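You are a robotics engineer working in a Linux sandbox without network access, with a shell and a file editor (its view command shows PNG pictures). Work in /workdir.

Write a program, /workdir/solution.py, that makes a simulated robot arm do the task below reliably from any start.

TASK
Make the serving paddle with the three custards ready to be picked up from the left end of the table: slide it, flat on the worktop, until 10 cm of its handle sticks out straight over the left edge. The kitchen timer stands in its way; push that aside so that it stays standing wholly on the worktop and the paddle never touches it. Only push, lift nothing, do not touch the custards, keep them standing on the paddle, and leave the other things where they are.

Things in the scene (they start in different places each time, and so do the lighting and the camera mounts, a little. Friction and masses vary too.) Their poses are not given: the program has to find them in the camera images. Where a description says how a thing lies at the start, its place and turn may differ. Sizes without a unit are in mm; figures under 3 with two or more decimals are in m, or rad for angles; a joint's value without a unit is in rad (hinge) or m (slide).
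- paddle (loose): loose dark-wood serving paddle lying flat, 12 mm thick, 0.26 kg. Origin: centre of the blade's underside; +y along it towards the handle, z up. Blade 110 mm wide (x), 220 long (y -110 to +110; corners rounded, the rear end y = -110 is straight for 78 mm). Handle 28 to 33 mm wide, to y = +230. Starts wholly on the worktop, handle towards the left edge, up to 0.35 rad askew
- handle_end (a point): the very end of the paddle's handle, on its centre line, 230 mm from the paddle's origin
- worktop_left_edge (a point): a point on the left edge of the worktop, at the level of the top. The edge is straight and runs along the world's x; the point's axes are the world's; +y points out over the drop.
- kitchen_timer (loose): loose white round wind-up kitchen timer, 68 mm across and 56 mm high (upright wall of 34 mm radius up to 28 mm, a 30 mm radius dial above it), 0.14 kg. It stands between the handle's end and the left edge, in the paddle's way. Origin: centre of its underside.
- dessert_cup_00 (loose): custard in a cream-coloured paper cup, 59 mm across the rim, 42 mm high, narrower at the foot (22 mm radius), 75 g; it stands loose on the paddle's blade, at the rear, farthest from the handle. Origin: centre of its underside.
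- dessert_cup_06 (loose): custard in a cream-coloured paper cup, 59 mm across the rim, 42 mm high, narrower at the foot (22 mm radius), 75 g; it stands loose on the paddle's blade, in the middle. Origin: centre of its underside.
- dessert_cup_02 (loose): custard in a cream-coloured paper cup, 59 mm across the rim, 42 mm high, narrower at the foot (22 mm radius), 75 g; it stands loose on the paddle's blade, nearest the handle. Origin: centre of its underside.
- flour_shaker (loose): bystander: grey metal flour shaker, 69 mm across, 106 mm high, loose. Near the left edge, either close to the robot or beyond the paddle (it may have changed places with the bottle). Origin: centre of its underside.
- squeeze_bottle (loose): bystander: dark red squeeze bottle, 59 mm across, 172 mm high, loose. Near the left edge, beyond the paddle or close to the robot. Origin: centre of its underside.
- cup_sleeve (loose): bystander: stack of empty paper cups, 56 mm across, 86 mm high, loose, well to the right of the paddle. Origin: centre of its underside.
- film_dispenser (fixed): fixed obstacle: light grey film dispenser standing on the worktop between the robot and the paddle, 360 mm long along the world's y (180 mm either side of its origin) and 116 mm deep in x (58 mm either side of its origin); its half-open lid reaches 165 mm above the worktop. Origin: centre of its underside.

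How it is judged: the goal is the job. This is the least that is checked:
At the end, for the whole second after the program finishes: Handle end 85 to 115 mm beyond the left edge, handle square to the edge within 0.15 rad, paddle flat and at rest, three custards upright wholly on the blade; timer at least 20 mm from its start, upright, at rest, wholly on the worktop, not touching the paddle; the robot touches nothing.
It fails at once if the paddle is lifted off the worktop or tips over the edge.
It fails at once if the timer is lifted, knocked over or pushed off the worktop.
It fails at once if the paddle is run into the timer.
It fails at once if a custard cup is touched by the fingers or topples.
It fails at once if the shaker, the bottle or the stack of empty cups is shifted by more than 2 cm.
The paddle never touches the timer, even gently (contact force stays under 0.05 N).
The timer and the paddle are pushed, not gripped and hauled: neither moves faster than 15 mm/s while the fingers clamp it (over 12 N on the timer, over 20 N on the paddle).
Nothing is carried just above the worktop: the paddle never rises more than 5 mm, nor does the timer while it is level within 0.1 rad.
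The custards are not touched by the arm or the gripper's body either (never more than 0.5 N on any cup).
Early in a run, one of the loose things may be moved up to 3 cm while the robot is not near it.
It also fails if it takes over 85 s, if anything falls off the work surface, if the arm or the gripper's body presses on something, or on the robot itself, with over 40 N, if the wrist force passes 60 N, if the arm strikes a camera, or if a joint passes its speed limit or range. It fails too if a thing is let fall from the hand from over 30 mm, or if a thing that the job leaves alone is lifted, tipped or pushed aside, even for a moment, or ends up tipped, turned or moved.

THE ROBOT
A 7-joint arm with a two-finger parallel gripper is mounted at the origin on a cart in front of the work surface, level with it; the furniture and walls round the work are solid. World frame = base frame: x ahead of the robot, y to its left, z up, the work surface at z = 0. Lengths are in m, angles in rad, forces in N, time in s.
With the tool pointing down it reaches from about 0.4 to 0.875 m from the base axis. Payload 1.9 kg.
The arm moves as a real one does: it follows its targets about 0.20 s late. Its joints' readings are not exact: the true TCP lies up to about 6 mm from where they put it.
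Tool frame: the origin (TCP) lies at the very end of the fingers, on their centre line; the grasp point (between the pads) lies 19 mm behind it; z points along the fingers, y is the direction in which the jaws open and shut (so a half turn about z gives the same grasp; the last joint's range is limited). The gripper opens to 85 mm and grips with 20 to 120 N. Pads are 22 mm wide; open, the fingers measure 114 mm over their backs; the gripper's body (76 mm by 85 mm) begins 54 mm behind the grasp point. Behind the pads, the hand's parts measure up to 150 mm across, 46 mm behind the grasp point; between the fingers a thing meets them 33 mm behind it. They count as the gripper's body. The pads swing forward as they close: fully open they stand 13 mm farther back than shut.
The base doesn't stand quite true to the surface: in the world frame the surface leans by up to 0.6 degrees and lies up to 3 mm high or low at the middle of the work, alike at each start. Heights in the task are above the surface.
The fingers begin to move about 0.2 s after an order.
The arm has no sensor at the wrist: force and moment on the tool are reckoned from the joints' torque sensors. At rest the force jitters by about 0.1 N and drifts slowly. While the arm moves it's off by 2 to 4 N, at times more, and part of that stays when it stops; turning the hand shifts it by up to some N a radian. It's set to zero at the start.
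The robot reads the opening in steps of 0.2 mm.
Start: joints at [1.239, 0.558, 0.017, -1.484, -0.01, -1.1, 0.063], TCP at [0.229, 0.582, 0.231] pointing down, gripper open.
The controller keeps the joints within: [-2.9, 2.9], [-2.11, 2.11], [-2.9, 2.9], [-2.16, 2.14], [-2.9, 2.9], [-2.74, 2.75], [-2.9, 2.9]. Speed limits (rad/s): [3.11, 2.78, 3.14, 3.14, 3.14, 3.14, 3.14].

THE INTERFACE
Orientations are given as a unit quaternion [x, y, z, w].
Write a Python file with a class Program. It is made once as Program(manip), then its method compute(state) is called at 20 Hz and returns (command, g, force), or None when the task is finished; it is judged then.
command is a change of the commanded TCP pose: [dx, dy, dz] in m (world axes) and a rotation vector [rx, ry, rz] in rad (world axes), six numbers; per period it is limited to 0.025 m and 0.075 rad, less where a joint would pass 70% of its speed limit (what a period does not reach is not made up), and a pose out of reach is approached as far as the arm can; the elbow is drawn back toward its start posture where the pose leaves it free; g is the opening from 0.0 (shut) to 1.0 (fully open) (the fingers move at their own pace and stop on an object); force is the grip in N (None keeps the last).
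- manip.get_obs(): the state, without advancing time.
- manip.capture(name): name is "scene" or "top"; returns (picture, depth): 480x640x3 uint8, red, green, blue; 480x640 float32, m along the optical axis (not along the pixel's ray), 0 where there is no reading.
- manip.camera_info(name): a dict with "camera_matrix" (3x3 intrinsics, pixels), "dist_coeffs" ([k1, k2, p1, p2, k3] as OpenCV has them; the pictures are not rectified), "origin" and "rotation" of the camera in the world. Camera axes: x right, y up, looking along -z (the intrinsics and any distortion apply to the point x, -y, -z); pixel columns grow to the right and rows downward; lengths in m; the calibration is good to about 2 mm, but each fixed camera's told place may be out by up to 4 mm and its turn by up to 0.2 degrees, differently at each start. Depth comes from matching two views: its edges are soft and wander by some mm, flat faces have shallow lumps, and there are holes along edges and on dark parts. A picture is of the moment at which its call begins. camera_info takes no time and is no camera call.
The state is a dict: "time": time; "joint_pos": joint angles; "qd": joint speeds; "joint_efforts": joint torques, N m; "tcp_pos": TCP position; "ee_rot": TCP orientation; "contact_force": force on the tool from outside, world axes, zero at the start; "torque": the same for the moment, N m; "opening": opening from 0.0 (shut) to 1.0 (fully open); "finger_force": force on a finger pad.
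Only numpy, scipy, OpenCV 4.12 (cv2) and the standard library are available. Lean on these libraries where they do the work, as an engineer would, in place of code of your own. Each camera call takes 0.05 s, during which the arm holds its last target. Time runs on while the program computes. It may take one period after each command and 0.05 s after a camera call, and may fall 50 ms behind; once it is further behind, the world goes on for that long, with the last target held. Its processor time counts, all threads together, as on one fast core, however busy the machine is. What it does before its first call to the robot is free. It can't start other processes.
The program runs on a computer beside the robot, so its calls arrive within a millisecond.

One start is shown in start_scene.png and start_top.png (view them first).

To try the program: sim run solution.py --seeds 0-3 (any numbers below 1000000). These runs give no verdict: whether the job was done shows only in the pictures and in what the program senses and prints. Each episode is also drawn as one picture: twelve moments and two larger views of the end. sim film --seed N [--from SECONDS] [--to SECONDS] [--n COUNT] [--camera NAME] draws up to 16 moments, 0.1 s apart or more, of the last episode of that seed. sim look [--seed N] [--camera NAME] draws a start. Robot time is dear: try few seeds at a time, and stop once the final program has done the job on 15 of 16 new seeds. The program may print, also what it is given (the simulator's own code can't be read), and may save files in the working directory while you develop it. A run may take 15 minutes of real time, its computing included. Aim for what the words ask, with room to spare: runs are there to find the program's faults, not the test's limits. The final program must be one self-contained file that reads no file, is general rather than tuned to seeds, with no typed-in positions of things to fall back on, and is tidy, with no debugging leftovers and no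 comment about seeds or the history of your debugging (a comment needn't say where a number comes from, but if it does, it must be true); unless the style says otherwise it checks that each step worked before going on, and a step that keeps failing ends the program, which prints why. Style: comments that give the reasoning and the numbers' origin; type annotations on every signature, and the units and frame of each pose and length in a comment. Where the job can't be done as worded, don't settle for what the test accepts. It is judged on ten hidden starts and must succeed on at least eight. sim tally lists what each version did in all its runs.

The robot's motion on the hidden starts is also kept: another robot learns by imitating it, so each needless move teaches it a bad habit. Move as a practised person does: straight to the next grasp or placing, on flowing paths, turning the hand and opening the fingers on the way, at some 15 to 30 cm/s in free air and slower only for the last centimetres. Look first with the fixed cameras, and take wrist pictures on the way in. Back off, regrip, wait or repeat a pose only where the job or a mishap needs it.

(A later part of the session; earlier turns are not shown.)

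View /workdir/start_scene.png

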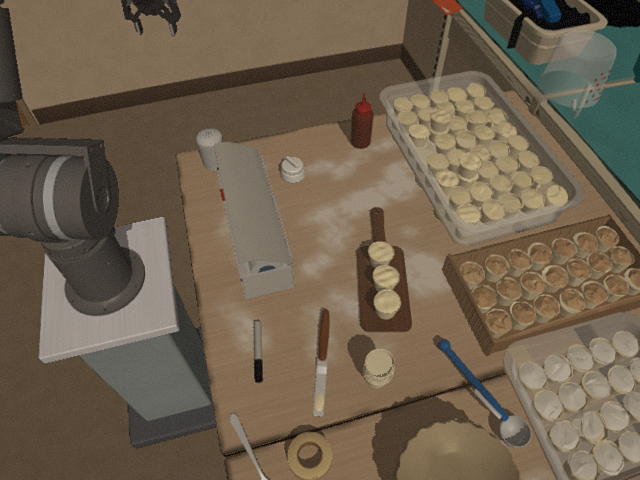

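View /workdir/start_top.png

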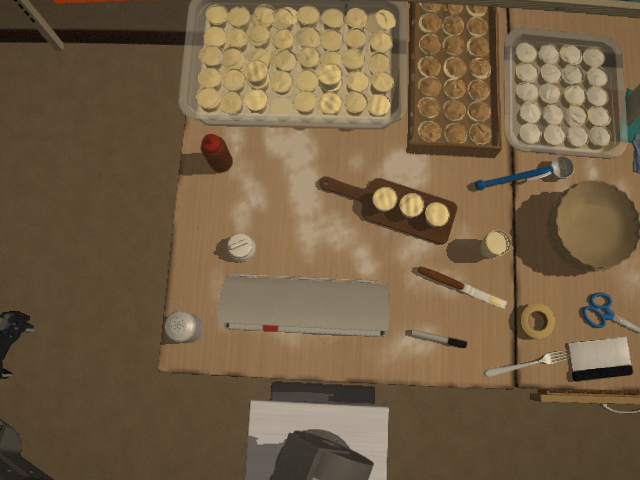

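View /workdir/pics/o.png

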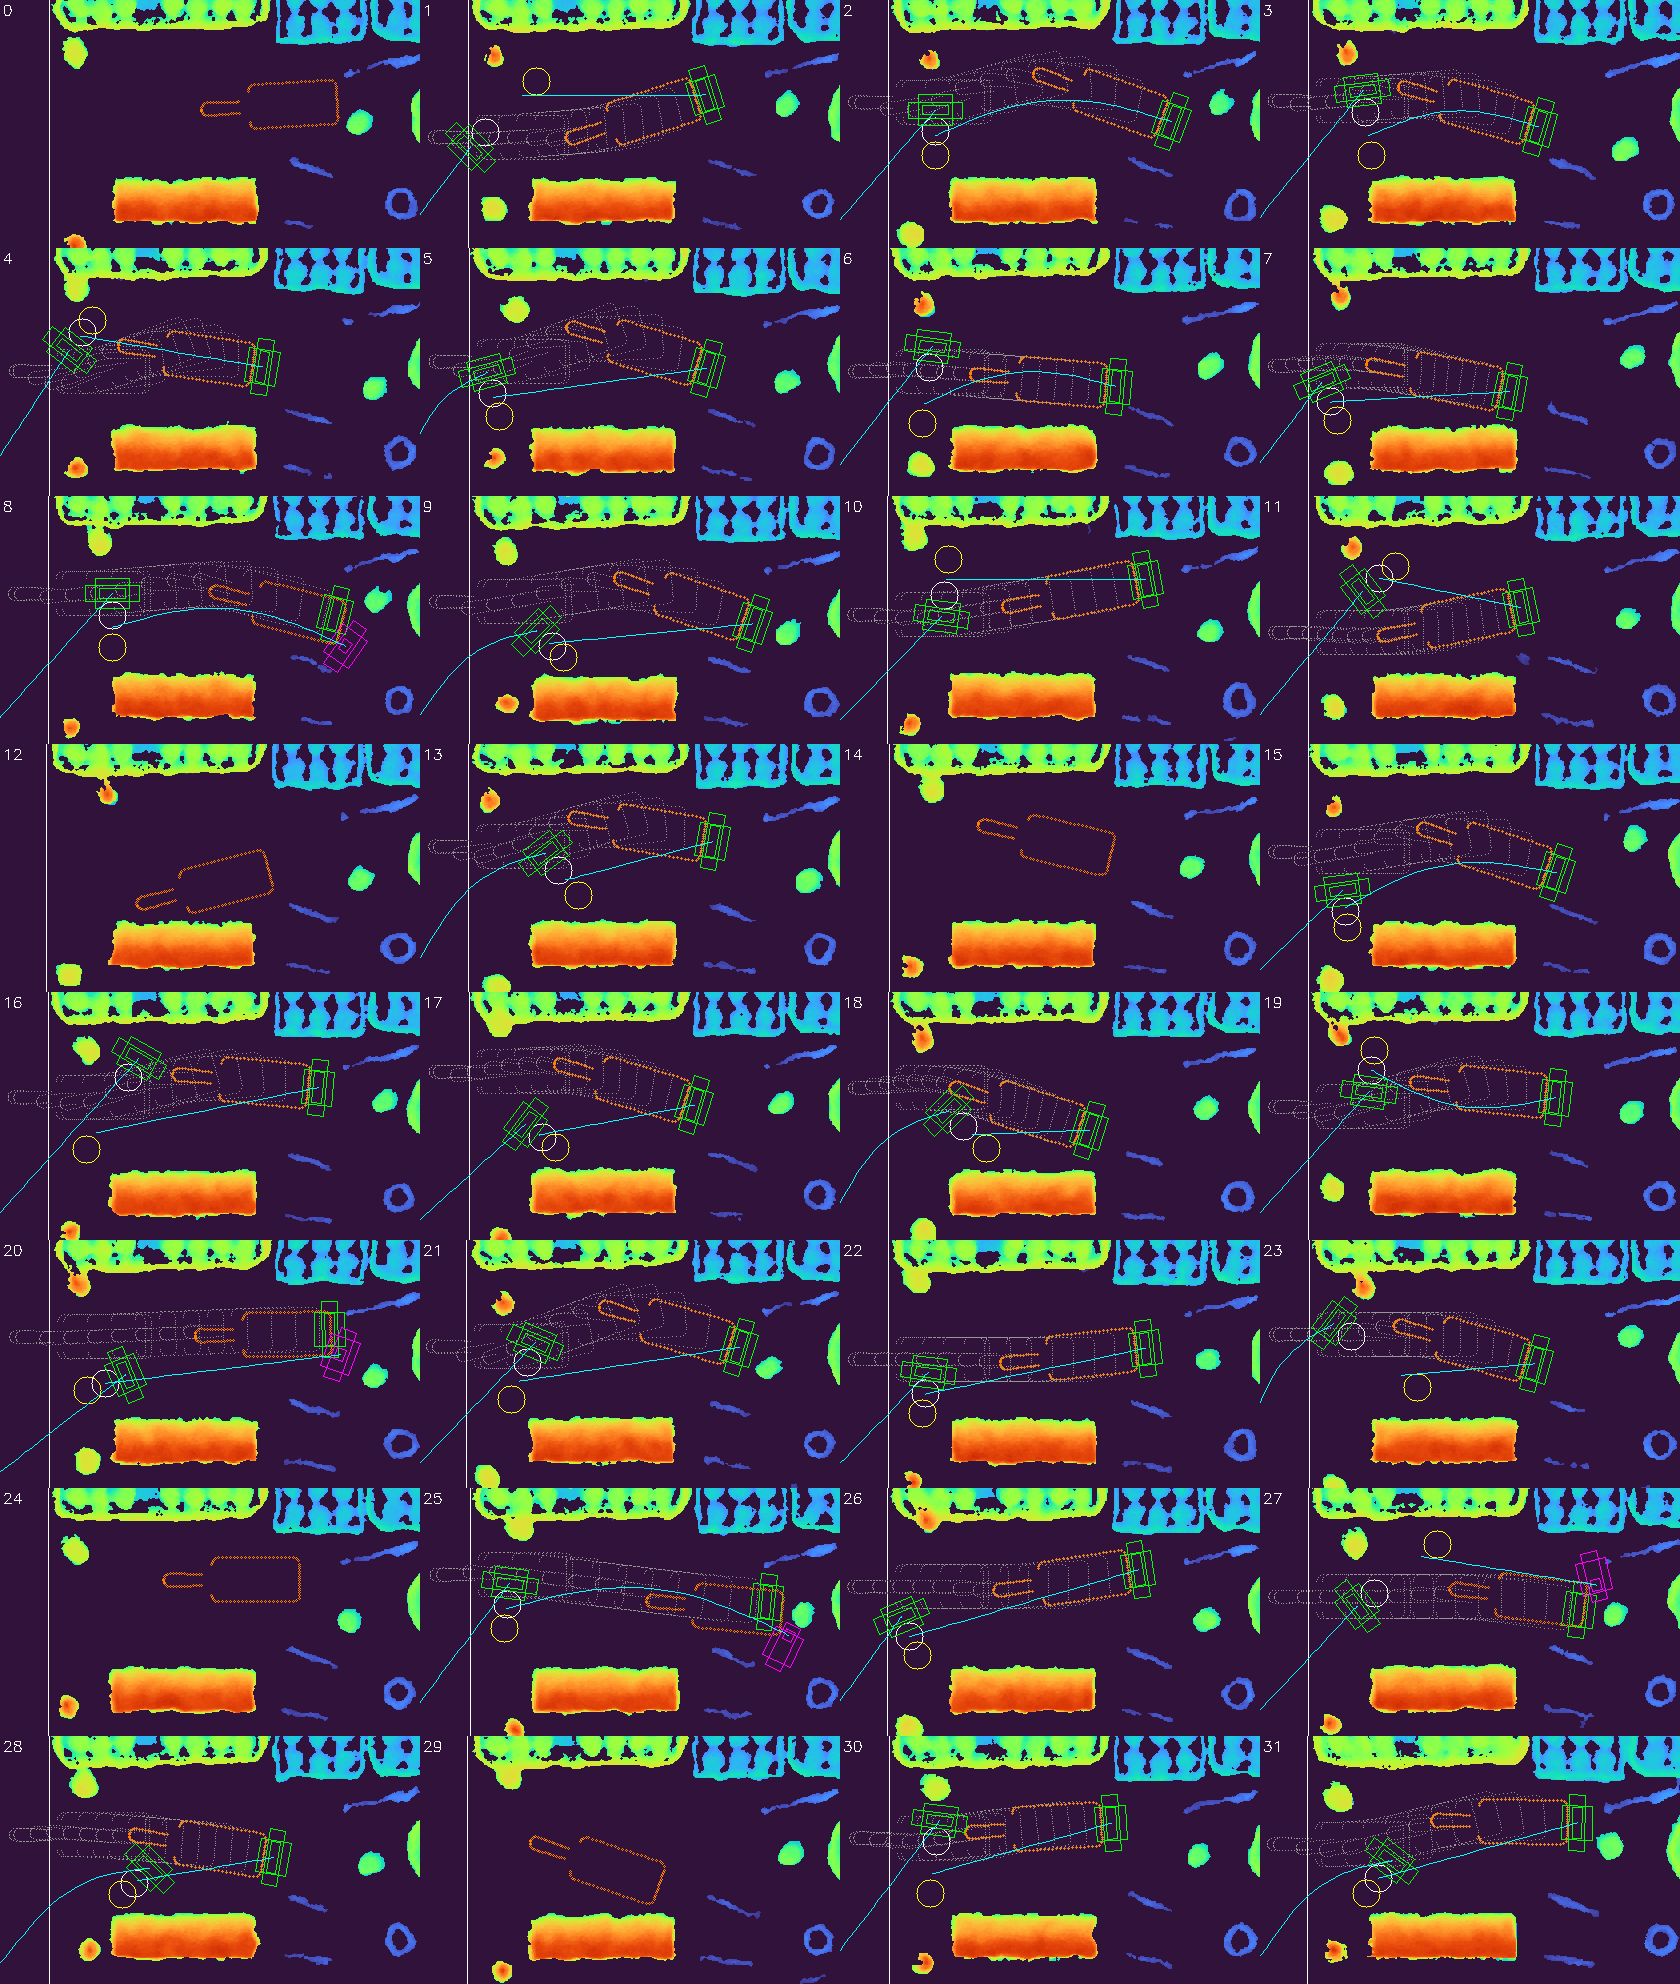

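```bash
cd /workdir; cat > dev/part2.py <<'E'


# ---- Moving -------------------------------------------------------------------
class Motion:
    """Legs of hand poses, joined with rounded corners and timed from rest to rest."""

    SPACING = 0.001  # m between samples

    def __init__(self, legs: list[tuple[Array, float | Array]]) -> None:
        """legs: hand poses (n, 6), each with its speed limit (m/s, one or one per pose)."""
        poses = np.vstack([poses for poses, _ in legs])
        limits = np.concatenate([np.broadcast_to(limit, len(poses)) for poses, limit in legs])
        # Turning counts as travel, so that a turn on the spot takes time too.
        steps = np.linalg.norm(np.diff(poses, axis=0) * [1, 1, 0.03, 1, 0.03, 0], axis=1) + 1e-9
        marks = np.append(0, np.cumsum(steps))
        self.run = np.linspace(0, marks[-1], max(int(marks[-1] / self.SPACING), 8) + 1)  # m
        step = self.run[1]
        dense = np.column_stack([np.interp(self.run, marks, column) for column in poses.T])
        padded = np.pad(dense, ((8, 8), (0, 0)), "reflect", reflect_type="odd")  # keeps the ends in place
        self.poses = ndimage.gaussian_filter1d(padded, 2, axis=0)[8:-8]
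        speed = limits[np.clip(np.searchsorted(marks, self.run), 1, len(limits) - 1)]
        slope = np.gradient(self.poses, step, axis=0)
        bend = np.linalg.norm(np.gradient(ndimage.gaussian_filter1d(slope[:, [0, 1, 3]], 4, axis=0), step, axis=0), axis=1)
        speed = np.minimum(speed, np.sqrt(2 * ACCELERATION / (bend + 1e-6)))
        speed = np.minimum(speed, TURN_SPEED / (np.hypot(slope[:, 2], slope[:, 4]) + 1e-6))
        speed[[0, -1]] = 0
        # The square of the speed may change by at most 2 a per metre, either way.
        ramp = 2 * ACCELERATION * self.run
        square = ramp + np.minimum.accumulate(speed ** 2 - ramp)
        square = np.minimum.accumulate((square + ramp)[::-1])[::-1] - ramp
        speed = np.sqrt(np.maximum(square, 0))
        self.times = np.append(0, np.cumsum(2 * step / (speed[1:] + speed[:-1])))  # s
        self.duration, self.clock = self.times[-1], 0.0  # s
        self.leg_ends = marks[np.cumsum([len(poses) for poses, _ in legs]) - 1]  # m along the way

    def time_before(self, leg: int, distance: float) -> float:
        """The clock's reading (s) when the hand is distance (m) short of that leg's end."""
        return float(np.interp(self.leg_ends[leg] - distance, self.run, self.times))

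    def pose(self) -> Array:
        """The hand pose that is due."""
        return np.array([np.interp(self.clock, self.times, column) for column in self.poses.T])

    def lengthen(self, distance: float) -> None:
        """Move the end by distance (m) along world y, spreading that over the way still to go."""
        here = np.interp(self.clock, self.times, self.run)
        self.poses[:, 1] += distance * np.clip((self.run - here) / (self.run[-1] - here + 1e-9), 0, 1)


def tool_rotation(hand: Array) -> Rotation:
    """The tool's orientation in the world at a hand pose."""
    level = Rotation.from_matrix([[0, 1, 0], [1, 0, 0], [0, 0, -1]])  # pointing down, jaws along x
    return Rotation.from_euler("ZY", [hand[2], hand[4]]) * level


class Arm:
    """Turns hand poses into commands, keeping track of the pose commanded so far."""

    def __init__(self, state: dict) -> None:
        self.state = state
        self.position = np.array(state["tcp_pos"], float)  # commanded TCP; world, m
        self.rotation = Rotation.from_quat(state["ee_rot"])  # commanded
        jaws = self.rotation.as_matrix()[:, 1]
        self.hand = np.array([*self.position[:2], np.arctan2(jaws[1], jaws[0]), self.position[2], 0,
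                              FULL_OPENING * min(state["opening"], 1)])  # commanded hand pose
        self.surface: Callable[[Array], Array] = lambda points: np.zeros(())  # world z under x, y; m
        self.commanded_at = state["time"]  # s

    def tool(self) -> tuple[Array, Array]:
        """The measured TCP (world, m) and the unit vector along the fingers."""
        return np.asarray(self.state["tcp_pos"]), Rotation.from_quat(self.state["ee_rot"]).as_matrix()[:, 2]

    def measured(self) -> Array:
        """The commanded hand pose, with the TCP's place and the turn as they are measured."""
        tcp = self.state["tcp_pos"]
        behind = (Rotation.from_quat(self.state["ee_rot"]) * self.rotation.inv()).as_rotvec()[2]
        return np.array([tcp[0], tcp[1], self.hand[2] + behind, tcp[2] - self.surface(tcp[:2]), *self.hand[4:]])

    def command(self, hand: Array) -> Command:
        """One period's command towards a hand pose, within the controller's 25 mm and 0.075 rad."""
        shift = np.array([hand[0], hand[1], hand[3] + self.surface(hand[:2])]) - self.position
        turn = (tool_rotation(hand) * self.rotation.inv()).as_rotvec()
        shift *= min(1, 0.024 / (np.linalg.norm(shift) + 1e-12))
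        turn *= min(1, 0.072 / (np.linalg.norm(turn) + 1e-12))
        self.position = self.position + shift
        self.rotation = Rotation.from_rotvec(turn) * self.rotation
        self.hand, self.commanded_at = hand.copy(), self.state["time"]
        return np.append(shift, turn), float(np.clip(hand[5] / FULL_OPENING, 0, 1)), 20.0

    def hold(self, seconds: float) -> Steps:
        for _ in range(round(seconds / PERIOD)):
            yield self.command(self.hand)

    def follow(self, motion: Motion, until: float = np.inf) -> Steps:
        """Go along the motion until its clock reads until (s), or to its end."""
        while motion.clock < min(until, motion.duration):
            if np.linalg.norm(self.state["contact_force"]) > BLOCKED_FORCE:
                raise Mishap("the hand met something that does not give")
            # Time lost to a picture is made up by half, which keeps the pace without a jolt.
            elapsed = self.state["time"] - self.commanded_at
            motion.clock += np.clip(elapsed, PERIOD, 1.5 * PERIOD) if motion.clock else PERIOD
            yield self.command(motion.pose())

    def feel_worktop(self, motion: Motion) -> Steps:
        """Go on down the motion until the fingertips touch; returns the TCP's height (m) there."""
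        recent = [self.state["contact_force"][2]]
        while motion.clock < motion.duration:
            yield from self.follow(motion, motion.clock + 1e-6)
            force = self.state["contact_force"][2]
            # Against the last moments' reading, since its zero drifts with the motion.
            if force - np.median(recent[-8:]) > TOUCH_FORCE:
                return self.measured()[3]
            recent.append(force)
        raise Mishap("the fingers did not find the worktop")


def approach_speeds(path: Array) -> Array:
    """Speed limits (m/s) on a transit (n, 6); the lagging arm cuts corners, so its end is slower."""
    return np.minimum(FREE_SPEED, 0.08 + 1.5 * np.linalg.norm((path - path[-1])[:, [0, 1, 3]], axis=1))


def moved_on(hand: Array, distance: float, rise: float = 0.0) -> Array:
    """The hand pose moved by distance along its +y and by rise upwards; m."""
    return np.concatenate([ahead(hand[:3], distance), hand[3:] + [rise, 0, 0]])


# ---- The job ------------------------------------------------------------------
class Program:
    def __init__(self, manip: Any) -> None:
        self.top, self.side = Camera(manip, "top"), Camera(manip, "scene")
        self.arm = Arm(manip.get_obs())
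        self.steps = self.job()
        self.pushing = False  # whether the fingers are against something

    def compute(self, state: dict) -> Optional[Command]:
        self.arm.state = state
        return next(self.steps, None)

    def job(self) -> Steps:
        try:
            self.scene = Scene(self.top, self.side, *self.arm.tool())
            self.arm.surface = self.scene.surface
            self.timer_origin = self.scene.timer.copy()  # world x, y, m
            yield from self.work()
        except Failure as failure:
            print(f"Stopped: {failure}.")
            yield from self.withdraw()

    def work(self) -> Steps:
        """Do whichever push the scene calls for next, until the job is seen to be done."""
        scene, mishaps = self.scene, 0
        for _ in range(4 * ATTEMPTS):
            try:
                room = scene.room()
                nudge = plan_nudge(scene, room)
                lane = choose_lane(scene, scene.paddle if nudge is None else nudge.result, room)
                if lane is None or np.linalg.norm(scene.timer - self.timer_origin) < 0.026:
                    yield from self.push_timer(plan_timer(scene, self.timer_origin))
                elif nudge is not None:
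                    yield from self.nudge_paddle(nudge)
                elif (yield from self.push_paddle(lane)):
                    return
            except Mishap as mishap:
                mishaps += 1
                print(f"Mishap: {mishap}.")
                if mishaps == ATTEMPTS:
                    raise Failure(f"{mishap}, and that was the last try") from mishap
                yield from self.withdraw()
                self.look_again(self.top, self.side)
        raise Failure("the pushes are getting nowhere")

    def look_again(self, *cameras: Camera) -> tuple[bool, bool, bool]:
        """Update the scene. Returns: paddle seen, timer seen, anything moved."""
        return tuple(np.any([self.scene.refresh(camera, *self.arm.tool()) for camera in cameras], 0))

    def approach(self, hands: Array) -> tuple[list[tuple[Array, float | Array]], Array]:
        """The legs that lead to the first of the hand poses (n, 6), and those poses as the wrist takes them."""
        start = self.arm.hand
        leave = moved_on(start, -0.008, 0.010) if self.pushing else start
        hands = nearest_equal(hands, start)
        path = plan_transit(leave, hands[0], self.scene.room(self.scene.paddle, self.scene.timer))
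        return [(np.vstack([start, path]), np.append(FREE_SPEED, approach_speeds(path)))], hands
E
echo
```

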